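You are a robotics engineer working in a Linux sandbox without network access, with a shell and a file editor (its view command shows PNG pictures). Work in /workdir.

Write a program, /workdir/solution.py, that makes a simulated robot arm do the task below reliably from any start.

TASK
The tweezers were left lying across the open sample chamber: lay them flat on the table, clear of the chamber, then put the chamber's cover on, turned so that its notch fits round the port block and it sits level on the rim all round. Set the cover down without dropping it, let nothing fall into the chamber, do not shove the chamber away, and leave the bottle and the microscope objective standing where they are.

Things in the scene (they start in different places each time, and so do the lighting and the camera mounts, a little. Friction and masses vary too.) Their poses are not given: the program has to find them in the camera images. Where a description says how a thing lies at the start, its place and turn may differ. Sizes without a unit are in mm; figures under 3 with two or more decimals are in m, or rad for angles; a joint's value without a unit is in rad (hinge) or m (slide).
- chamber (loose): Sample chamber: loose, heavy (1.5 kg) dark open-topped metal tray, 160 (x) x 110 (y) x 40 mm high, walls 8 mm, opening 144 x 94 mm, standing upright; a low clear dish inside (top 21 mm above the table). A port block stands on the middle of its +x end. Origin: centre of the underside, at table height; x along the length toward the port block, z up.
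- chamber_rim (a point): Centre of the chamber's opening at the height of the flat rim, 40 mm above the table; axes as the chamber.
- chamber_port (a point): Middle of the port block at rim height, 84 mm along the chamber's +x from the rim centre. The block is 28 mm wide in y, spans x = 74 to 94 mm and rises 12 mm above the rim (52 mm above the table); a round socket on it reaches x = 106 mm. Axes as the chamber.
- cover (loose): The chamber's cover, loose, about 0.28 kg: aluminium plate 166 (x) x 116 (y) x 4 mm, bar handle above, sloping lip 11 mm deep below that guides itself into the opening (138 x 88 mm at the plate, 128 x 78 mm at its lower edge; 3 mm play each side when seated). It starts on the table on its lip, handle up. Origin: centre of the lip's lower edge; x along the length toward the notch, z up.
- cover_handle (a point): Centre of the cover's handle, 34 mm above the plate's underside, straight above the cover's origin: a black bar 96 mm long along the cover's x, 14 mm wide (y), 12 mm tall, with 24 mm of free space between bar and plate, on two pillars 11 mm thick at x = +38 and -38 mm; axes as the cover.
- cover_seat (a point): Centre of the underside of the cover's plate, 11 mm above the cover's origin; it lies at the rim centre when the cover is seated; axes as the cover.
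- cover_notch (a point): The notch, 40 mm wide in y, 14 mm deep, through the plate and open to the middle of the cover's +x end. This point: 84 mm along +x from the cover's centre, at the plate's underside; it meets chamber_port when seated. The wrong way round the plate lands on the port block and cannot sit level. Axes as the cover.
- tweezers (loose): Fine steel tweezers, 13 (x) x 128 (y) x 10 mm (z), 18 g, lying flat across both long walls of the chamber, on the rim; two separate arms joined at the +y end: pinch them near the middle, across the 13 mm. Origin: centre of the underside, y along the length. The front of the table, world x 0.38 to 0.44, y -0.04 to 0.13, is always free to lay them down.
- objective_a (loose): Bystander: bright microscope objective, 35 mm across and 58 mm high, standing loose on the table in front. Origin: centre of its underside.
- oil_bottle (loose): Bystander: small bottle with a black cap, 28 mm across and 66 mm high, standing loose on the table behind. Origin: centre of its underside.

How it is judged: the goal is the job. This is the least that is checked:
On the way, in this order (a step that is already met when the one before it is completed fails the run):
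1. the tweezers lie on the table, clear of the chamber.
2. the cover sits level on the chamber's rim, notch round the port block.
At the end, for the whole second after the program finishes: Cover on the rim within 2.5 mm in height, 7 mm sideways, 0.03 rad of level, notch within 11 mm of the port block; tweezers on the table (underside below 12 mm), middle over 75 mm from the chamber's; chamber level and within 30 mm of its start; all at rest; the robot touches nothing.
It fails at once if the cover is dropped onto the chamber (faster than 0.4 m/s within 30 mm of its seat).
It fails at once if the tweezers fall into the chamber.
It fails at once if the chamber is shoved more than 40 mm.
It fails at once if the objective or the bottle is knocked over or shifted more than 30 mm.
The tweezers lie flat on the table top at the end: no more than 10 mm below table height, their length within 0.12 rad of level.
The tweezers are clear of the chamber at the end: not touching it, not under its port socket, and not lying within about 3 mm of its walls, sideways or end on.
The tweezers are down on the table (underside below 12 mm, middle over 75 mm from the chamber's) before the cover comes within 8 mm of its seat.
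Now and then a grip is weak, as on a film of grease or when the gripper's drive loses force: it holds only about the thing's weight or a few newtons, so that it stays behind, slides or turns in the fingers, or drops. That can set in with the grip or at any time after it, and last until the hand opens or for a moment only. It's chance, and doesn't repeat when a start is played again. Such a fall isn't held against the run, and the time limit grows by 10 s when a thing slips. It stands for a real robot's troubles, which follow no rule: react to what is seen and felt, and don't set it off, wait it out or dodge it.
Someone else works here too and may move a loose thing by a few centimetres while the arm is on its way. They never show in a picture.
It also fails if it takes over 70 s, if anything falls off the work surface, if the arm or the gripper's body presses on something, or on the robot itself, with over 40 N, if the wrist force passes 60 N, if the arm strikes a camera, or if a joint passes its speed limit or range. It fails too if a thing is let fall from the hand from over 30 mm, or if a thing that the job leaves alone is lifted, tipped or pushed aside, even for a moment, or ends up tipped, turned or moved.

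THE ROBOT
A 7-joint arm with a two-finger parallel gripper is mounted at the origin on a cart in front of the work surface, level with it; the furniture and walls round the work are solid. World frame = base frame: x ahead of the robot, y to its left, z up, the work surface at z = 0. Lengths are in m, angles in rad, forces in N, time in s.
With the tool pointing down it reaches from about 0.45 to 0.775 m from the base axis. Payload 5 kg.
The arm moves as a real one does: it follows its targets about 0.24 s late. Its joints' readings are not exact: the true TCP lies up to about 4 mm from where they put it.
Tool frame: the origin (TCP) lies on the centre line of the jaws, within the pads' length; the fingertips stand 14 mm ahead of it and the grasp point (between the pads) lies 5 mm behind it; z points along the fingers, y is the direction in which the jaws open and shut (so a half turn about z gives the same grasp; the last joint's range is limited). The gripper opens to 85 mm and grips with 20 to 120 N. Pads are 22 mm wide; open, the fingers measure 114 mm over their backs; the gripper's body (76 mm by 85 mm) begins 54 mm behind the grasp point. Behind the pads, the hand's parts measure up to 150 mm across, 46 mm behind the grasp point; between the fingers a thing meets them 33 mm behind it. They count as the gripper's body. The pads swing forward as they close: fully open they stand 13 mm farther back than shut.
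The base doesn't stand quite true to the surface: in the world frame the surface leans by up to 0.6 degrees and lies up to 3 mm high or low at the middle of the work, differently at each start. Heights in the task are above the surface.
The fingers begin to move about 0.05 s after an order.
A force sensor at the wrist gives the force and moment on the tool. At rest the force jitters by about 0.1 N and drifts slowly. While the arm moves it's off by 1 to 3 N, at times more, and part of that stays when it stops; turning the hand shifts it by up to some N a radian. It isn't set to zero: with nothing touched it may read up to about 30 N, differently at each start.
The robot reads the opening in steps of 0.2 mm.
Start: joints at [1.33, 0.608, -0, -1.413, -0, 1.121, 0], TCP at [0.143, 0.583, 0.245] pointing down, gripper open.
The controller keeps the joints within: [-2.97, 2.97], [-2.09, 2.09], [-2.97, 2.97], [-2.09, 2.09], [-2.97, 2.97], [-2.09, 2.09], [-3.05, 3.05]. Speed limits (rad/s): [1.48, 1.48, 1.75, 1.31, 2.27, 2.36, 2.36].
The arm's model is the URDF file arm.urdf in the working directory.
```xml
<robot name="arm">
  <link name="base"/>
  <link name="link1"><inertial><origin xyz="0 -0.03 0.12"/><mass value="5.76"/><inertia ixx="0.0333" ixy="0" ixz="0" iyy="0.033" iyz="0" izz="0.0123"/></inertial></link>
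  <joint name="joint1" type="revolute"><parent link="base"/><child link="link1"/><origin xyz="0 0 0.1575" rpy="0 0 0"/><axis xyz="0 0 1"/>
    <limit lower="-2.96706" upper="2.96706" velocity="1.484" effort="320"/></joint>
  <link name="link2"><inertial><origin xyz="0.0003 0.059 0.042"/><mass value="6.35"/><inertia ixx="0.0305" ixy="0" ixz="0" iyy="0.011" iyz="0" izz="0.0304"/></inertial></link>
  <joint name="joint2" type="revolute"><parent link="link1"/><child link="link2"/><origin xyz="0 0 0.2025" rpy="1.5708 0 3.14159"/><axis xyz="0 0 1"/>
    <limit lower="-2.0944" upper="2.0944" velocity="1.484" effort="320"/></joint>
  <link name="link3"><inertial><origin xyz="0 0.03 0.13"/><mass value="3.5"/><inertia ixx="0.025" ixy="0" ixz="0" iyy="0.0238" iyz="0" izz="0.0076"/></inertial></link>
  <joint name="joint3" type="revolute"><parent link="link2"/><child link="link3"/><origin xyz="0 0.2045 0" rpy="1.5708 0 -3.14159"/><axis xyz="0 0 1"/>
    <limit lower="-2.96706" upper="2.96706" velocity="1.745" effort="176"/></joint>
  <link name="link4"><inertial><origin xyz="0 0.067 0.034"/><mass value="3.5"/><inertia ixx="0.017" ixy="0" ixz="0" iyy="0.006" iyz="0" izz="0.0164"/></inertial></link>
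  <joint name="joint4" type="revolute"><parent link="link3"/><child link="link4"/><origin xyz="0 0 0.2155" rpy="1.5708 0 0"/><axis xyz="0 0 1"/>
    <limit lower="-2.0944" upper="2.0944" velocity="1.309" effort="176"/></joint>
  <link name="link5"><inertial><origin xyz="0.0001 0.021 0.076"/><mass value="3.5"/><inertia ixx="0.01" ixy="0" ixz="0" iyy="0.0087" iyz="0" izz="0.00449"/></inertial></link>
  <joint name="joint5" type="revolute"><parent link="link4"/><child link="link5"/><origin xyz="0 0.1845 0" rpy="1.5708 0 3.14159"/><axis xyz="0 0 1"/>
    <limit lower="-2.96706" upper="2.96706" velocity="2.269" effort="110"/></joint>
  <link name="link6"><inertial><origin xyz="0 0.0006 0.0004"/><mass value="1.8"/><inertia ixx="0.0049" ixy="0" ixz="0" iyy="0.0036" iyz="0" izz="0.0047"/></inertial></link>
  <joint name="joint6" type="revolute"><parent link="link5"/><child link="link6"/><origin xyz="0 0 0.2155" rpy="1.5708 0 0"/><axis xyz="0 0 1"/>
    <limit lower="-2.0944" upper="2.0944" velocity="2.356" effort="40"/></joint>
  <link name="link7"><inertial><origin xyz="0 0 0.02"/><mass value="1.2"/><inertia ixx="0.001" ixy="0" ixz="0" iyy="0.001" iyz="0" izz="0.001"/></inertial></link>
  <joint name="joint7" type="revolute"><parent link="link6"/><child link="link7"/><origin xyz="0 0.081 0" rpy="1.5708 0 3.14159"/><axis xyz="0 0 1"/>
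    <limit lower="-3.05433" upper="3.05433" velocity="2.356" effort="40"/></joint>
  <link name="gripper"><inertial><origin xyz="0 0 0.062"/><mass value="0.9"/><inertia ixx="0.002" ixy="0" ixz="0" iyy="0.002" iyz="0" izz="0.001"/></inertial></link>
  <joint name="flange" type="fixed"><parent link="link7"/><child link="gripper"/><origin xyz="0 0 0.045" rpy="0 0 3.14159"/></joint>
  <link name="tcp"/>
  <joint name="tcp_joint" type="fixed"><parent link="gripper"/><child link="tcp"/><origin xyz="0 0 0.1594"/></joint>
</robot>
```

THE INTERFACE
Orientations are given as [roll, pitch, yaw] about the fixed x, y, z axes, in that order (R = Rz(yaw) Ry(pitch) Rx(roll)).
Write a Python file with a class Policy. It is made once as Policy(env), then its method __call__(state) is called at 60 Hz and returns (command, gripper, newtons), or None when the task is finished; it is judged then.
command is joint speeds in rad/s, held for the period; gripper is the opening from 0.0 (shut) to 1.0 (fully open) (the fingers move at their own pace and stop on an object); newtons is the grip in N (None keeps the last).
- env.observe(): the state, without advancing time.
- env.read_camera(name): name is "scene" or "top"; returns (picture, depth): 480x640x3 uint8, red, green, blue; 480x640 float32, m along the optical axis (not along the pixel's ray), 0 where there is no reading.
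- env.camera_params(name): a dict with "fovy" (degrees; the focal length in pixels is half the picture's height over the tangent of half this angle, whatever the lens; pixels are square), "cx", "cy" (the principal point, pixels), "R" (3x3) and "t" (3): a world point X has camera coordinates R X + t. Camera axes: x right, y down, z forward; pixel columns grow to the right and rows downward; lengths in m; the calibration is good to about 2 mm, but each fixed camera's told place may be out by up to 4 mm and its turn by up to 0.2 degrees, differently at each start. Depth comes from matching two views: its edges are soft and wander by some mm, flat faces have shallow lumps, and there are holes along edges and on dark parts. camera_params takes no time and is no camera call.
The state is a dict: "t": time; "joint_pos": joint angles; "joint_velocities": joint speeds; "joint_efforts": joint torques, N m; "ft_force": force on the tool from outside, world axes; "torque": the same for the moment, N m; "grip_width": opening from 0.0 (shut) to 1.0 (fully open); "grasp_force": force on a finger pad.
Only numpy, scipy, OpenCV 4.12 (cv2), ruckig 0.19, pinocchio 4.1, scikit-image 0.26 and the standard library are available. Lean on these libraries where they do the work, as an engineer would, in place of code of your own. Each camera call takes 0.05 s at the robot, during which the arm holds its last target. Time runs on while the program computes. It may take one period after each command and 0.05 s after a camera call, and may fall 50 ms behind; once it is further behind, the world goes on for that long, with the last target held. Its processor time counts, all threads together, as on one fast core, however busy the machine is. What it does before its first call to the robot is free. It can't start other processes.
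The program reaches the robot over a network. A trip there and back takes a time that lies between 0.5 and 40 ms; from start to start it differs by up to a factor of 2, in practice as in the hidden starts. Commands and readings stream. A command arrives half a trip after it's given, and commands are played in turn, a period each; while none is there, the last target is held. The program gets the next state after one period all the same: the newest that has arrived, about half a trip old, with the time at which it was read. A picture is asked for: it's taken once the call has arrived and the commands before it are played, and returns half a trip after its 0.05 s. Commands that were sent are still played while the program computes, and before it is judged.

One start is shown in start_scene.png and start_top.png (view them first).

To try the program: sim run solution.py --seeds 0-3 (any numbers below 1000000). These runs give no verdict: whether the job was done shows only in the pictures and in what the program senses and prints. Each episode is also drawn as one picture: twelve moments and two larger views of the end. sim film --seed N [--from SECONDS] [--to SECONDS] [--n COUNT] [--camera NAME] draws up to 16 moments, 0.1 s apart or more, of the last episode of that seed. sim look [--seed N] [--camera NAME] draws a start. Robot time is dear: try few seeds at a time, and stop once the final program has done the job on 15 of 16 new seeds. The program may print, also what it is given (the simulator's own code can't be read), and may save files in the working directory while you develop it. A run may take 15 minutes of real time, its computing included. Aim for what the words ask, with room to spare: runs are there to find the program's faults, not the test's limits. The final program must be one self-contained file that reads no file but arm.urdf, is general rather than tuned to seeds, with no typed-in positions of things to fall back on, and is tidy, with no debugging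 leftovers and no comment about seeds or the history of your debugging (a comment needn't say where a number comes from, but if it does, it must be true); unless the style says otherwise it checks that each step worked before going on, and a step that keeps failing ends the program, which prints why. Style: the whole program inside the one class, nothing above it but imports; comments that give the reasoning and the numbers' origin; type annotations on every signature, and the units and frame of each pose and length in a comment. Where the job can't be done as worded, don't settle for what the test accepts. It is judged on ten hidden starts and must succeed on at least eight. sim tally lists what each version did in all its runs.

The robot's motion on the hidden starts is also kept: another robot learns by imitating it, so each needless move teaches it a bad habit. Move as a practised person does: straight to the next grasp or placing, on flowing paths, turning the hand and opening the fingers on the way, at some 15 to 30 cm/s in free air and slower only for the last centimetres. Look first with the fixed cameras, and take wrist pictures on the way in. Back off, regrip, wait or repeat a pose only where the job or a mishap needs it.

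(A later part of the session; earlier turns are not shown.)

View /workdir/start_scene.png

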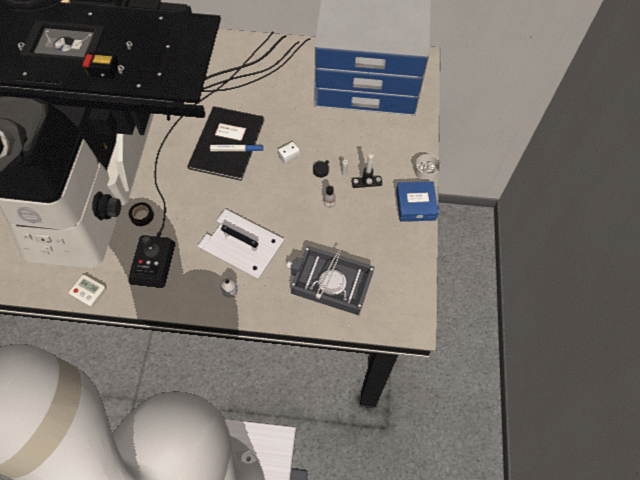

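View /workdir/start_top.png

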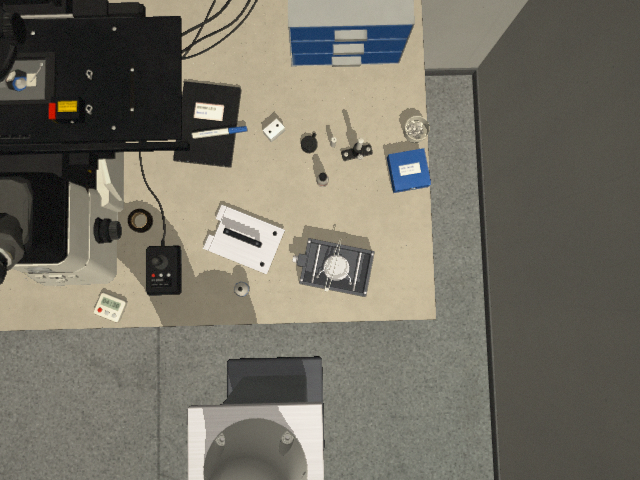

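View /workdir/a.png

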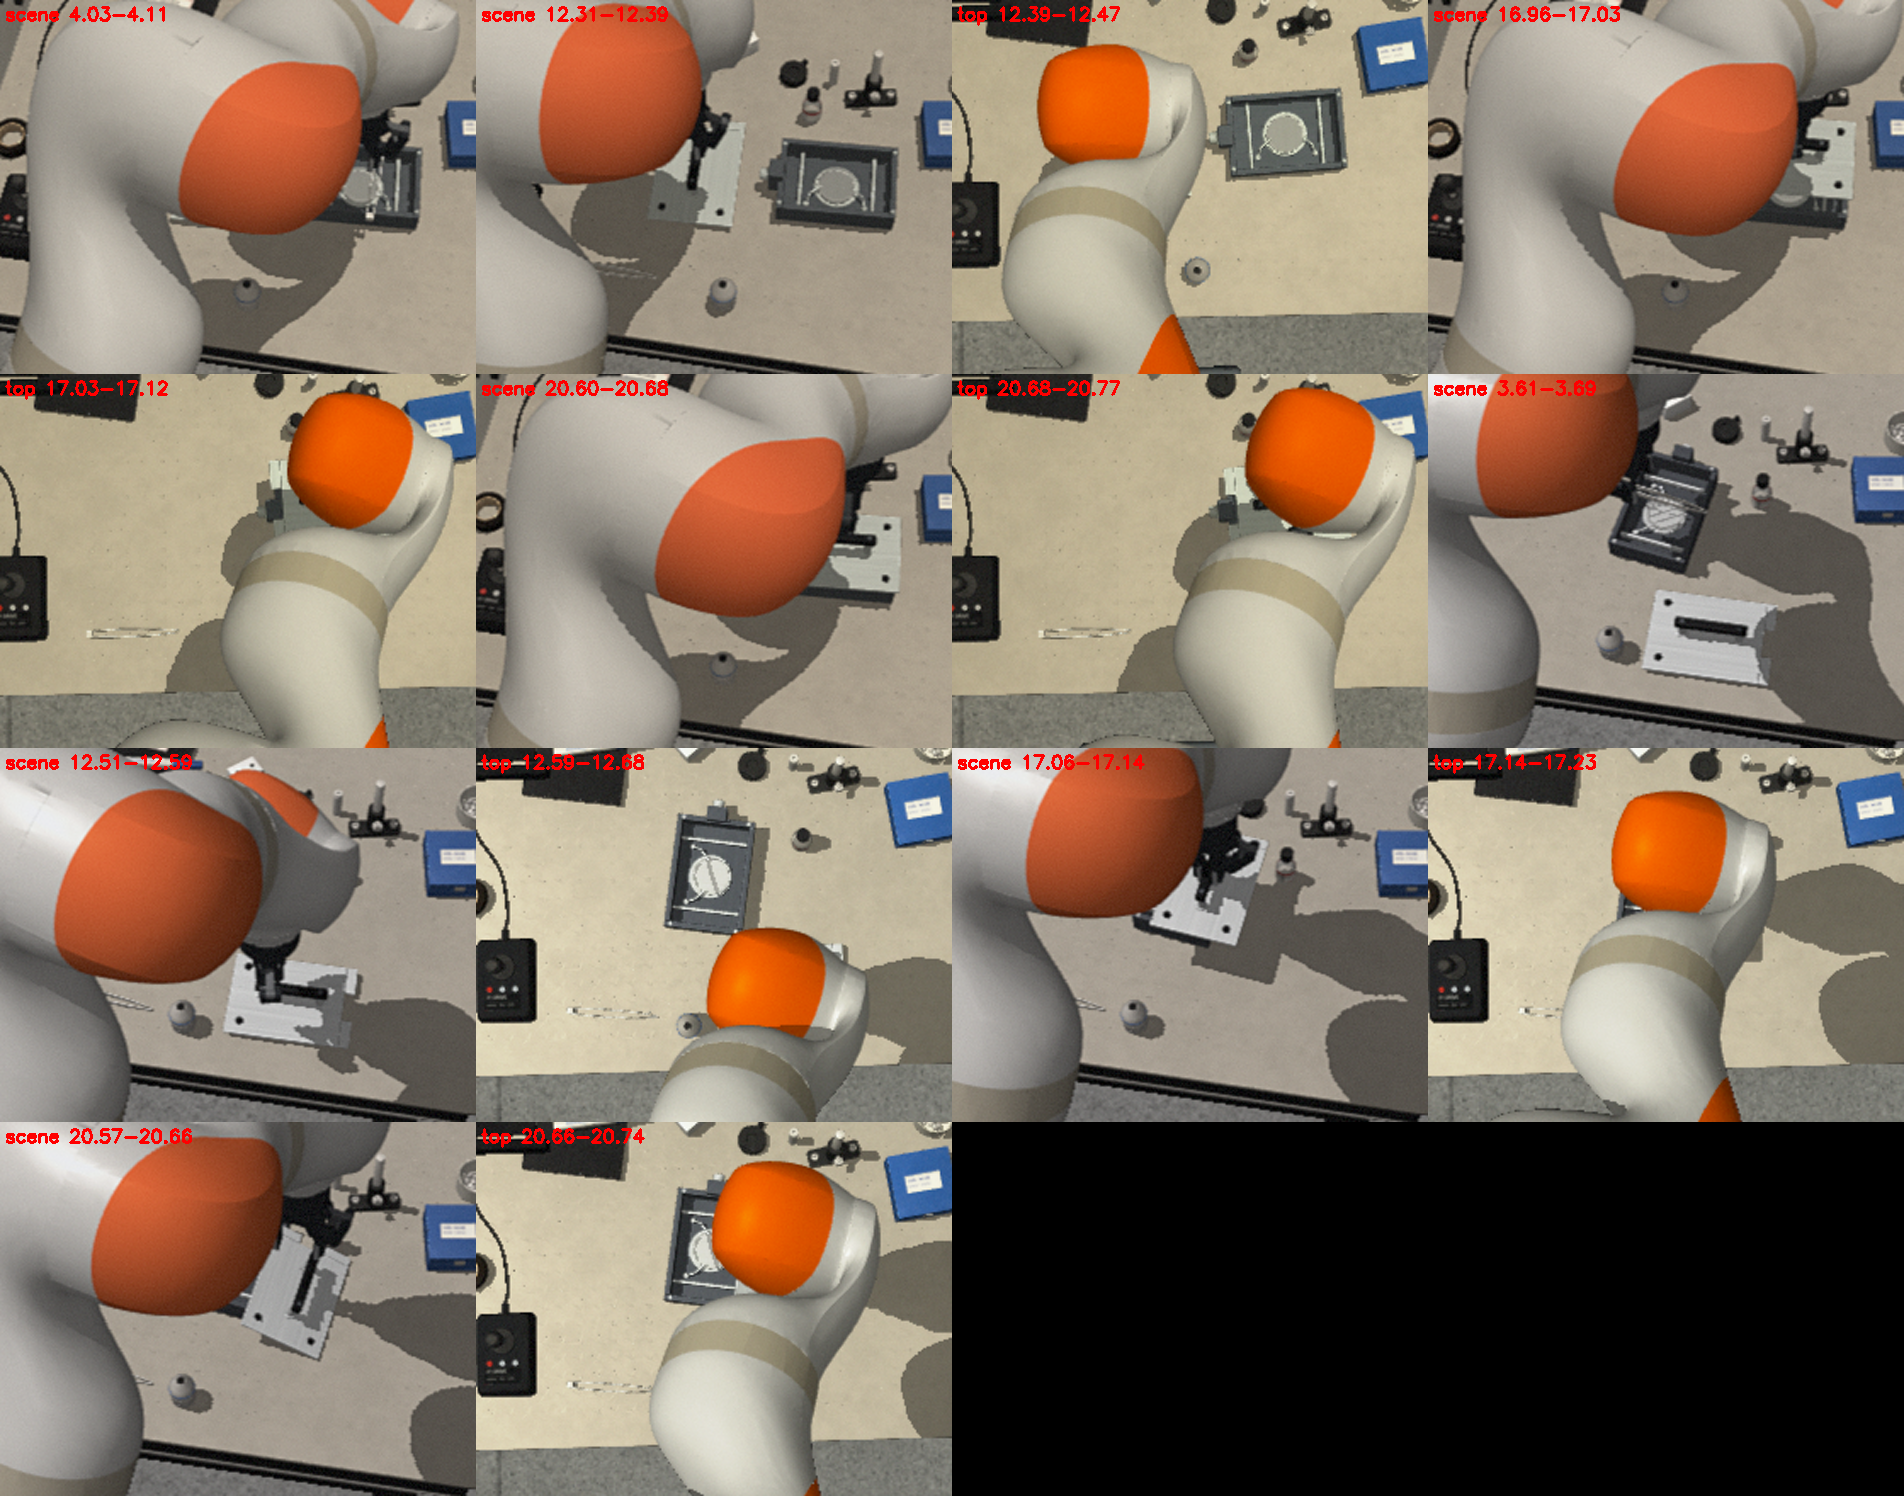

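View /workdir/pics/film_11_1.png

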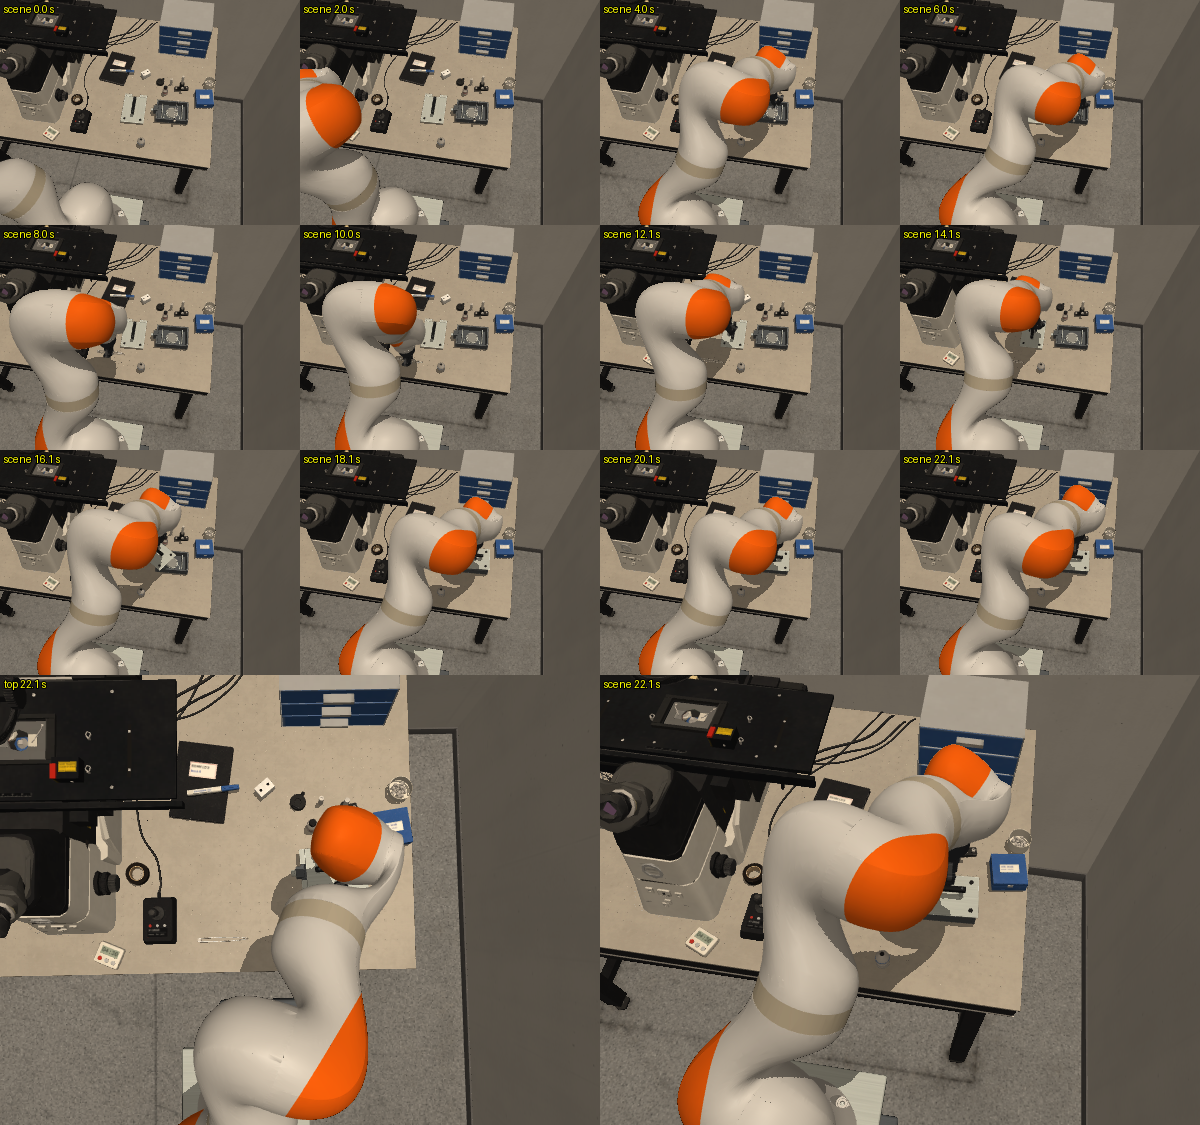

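```bash
cd /workdir; cat > idn.py <<'E'
import pickle,numpy as np,solution,off
from scipy.optimize import least_squares
from scipy import signal
import pinocchio as pin
for f in('1339196','1352439'):
  d=pickle.load(open('data/r%s.pkl'%f,'rb'));L=[l for l in d['log'] if 4.4<l[0]['t']<8.8]
  t=np.array([l[0]['t'] for l in L]);q=np.array([l[0]['joint_pos'] for l in L]);c=np.array([l[1] for l in L]);print(np.unique(np.diff(t).round(3)))
  for j in(0,1,3,5,6):
    def r(p):
      tt=np.arange(t[0],t[-1],.002);u=np.interp(tt-p[0],t,c[:,j]);y=signal.lsim(([1],[p[1]*p[2],p[1]+p[2],1]),u-q[0,j],tt-tt[0])[1]+q[0,j]
      return (np.interp(t,tt,y)-q[:,j])[60:-1]
    o=least_squares(r,[.04,.13,.08]);print(j,o.x.round(3),o.fun.std())
p=solution.Policy(off.Env(off.D[0]))
for xy in[(.6,.08),(.422,.05),(.59,-.225),(.455,-.35),(.46,-.16),(.65,-.1)]:
  for q3 in(0,-.4,-.6):
    p.joints=np.array([0,.7,q3,-1.4,0,1.,0])
    for i in range(8):p.joints=p.solve(np.array([*xy,.1,0]))
    pin.forwardKinematics(p.arm,p.arm_data,p.joints);e=p.arm_data.oMi[4].translation
    eye=p.eyes['scene'];ray=np.array([*xy,.04])-eye;ray/=np.linalg.norm(ray)
    print(xy,q3,p.joints.round(2),e.round(3),np.linalg.norm(np.cross(e-eye,ray)).round(3),np.linalg.norm(np.cross(p.arm_data.oMi[6].translation-eye,ray)).round(3))
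E
python idn.py
```

```text
[0.017]
0 [0.089 0.128 0.07 ] 2.7253336666095506e-05
1 [0.089 0.128 0.07 ] 5.486181658877377e-05
3 [0.088 0.129 0.07 ] 4.89738615622187e-05
5 [0.084 0.129 0.074] 5.004295040844664e-05
6 [0.085 0.127 0.075] 4.508330408431219e-05
[0.017]
0 [0.09  0.13  0.066] 2.501468056823942e-05
1 [0.088 0.128 0.071] 7.190130827763595e-05
3 [0.088 0.128 0.071] 4.99054171038462e-05
5 [0.084 0.128 0.075] 8.39119474917216e-05
6 [0.085 0.128 0.074] 1.5774629982058014e-05
(0.6, 0.08) 0 [ 0.13  0.81  0.   -1.48 -0.    0.85  0.13] [0.302 0.04  0.649] 0.115 0.181
(0.6, 0.08) -0.4 [ 0.39  0.85 -0.4  -1.48  0.39  0.89 -0.13] [0.292 0.121 0.637] 0.187 0.181
(0.6, 0.08) -0.6 [ 0.51  0.9  -0.6  -1.48  0.58  0.94 -0.26] [0.287 0.162 0.621] 0.224 0.181
(0.422, 0.05) 0 [ 0.12  0.53  0.   -2.05 -0.    0.56  0.12] [0.209 0.025 0.723] 0.139 0.147
(0.422, 0.05) -0.4 [ 0.45  0.56 -0.4  -2.05  0.38  0.6  -0.21] [0.201 0.097 0.716] 0.201 0.147
(0.422, 0.05) -0.6 [ 0.61  0.61 -0.6  -2.05  0.57  0.65 -0.37] [0.197 0.137 0.704] 0.236 0.147
(0.59, -0.225) 0 [-0.36  0.86  0.   -1.38 -0.    0.9  -0.36] [ 0.297 -0.113  0.634] 0.117 0.167
(0.59, -0.225) -0.4 [-0.12  0.9  -0.4  -1.38  0.39  0.94 -0.61] [ 0.326 -0.039  0.622] 0.194 0.167
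(0.59, -0.225) -0.6 [-0.01  0.95 -0.6  -1.38  0.58  0.99 -0.73] [ 0.341 -0.002  0.605] 0.231 0.167
(0.455, -0.35) 0 [-0.66  0.76  0.   -1.59 -0.    0.8  -0.66] [ 0.229 -0.176  0.665] 0.12 0.142
(0.455, -0.35) -0.4 [-0.38  0.8  -0.4  -1.59  0.38  0.84 -0.93] [ 0.279 -0.112  0.654] 0.198 0.142
(0.455, -0.35) -0.6 [-0.25  0.85 -0.6  -1.59  0.58  0.89 -1.07] [ 0.305 -0.078  0.638] 0.238 0.142
(0.46, -0.16) 0 [-0.33  0.62  0.   -1.87 -0.    0.66 -0.33] [ 0.23  -0.08   0.702] 0.129 0.141
(0.46, -0.16) -0.4 [-0.02  0.66 -0.4  -1.87  0.38  0.69 -0.65] [ 0.256 -0.006  0.693] 0.204 0.141
(0.46, -0.16) -0.6 [ 0.12  0.71 -0.6  -1.87  0.57  0.74 -0.8 ] [0.27  0.034 0.68 ] 0.243 0.141
(0.65, -0.1) 0 [-0.15  0.91  0.   -1.28 -0.    0.95 -0.15] [ 0.328 -0.05   0.617] 0.111 0.18
(0.65, -0.1) -0.4 [ 0.08  0.95 -0.4  -1.28  0.39  0.99 -0.39] [0.34  0.026 0.605] 0.186 0.18
(0.65, -0.1) -0.6 [ 0.18  1.   -0.6  -1.28  0.58  1.04 -0.5 ] [0.347 0.064 0.588] 0.221 0.18
scipy/optimize/_lsq/trf.py:527: RuntimeWarning: overflow encountered in dot
  cost_new = 0.5 * np.dot(f_new, f_new)
```

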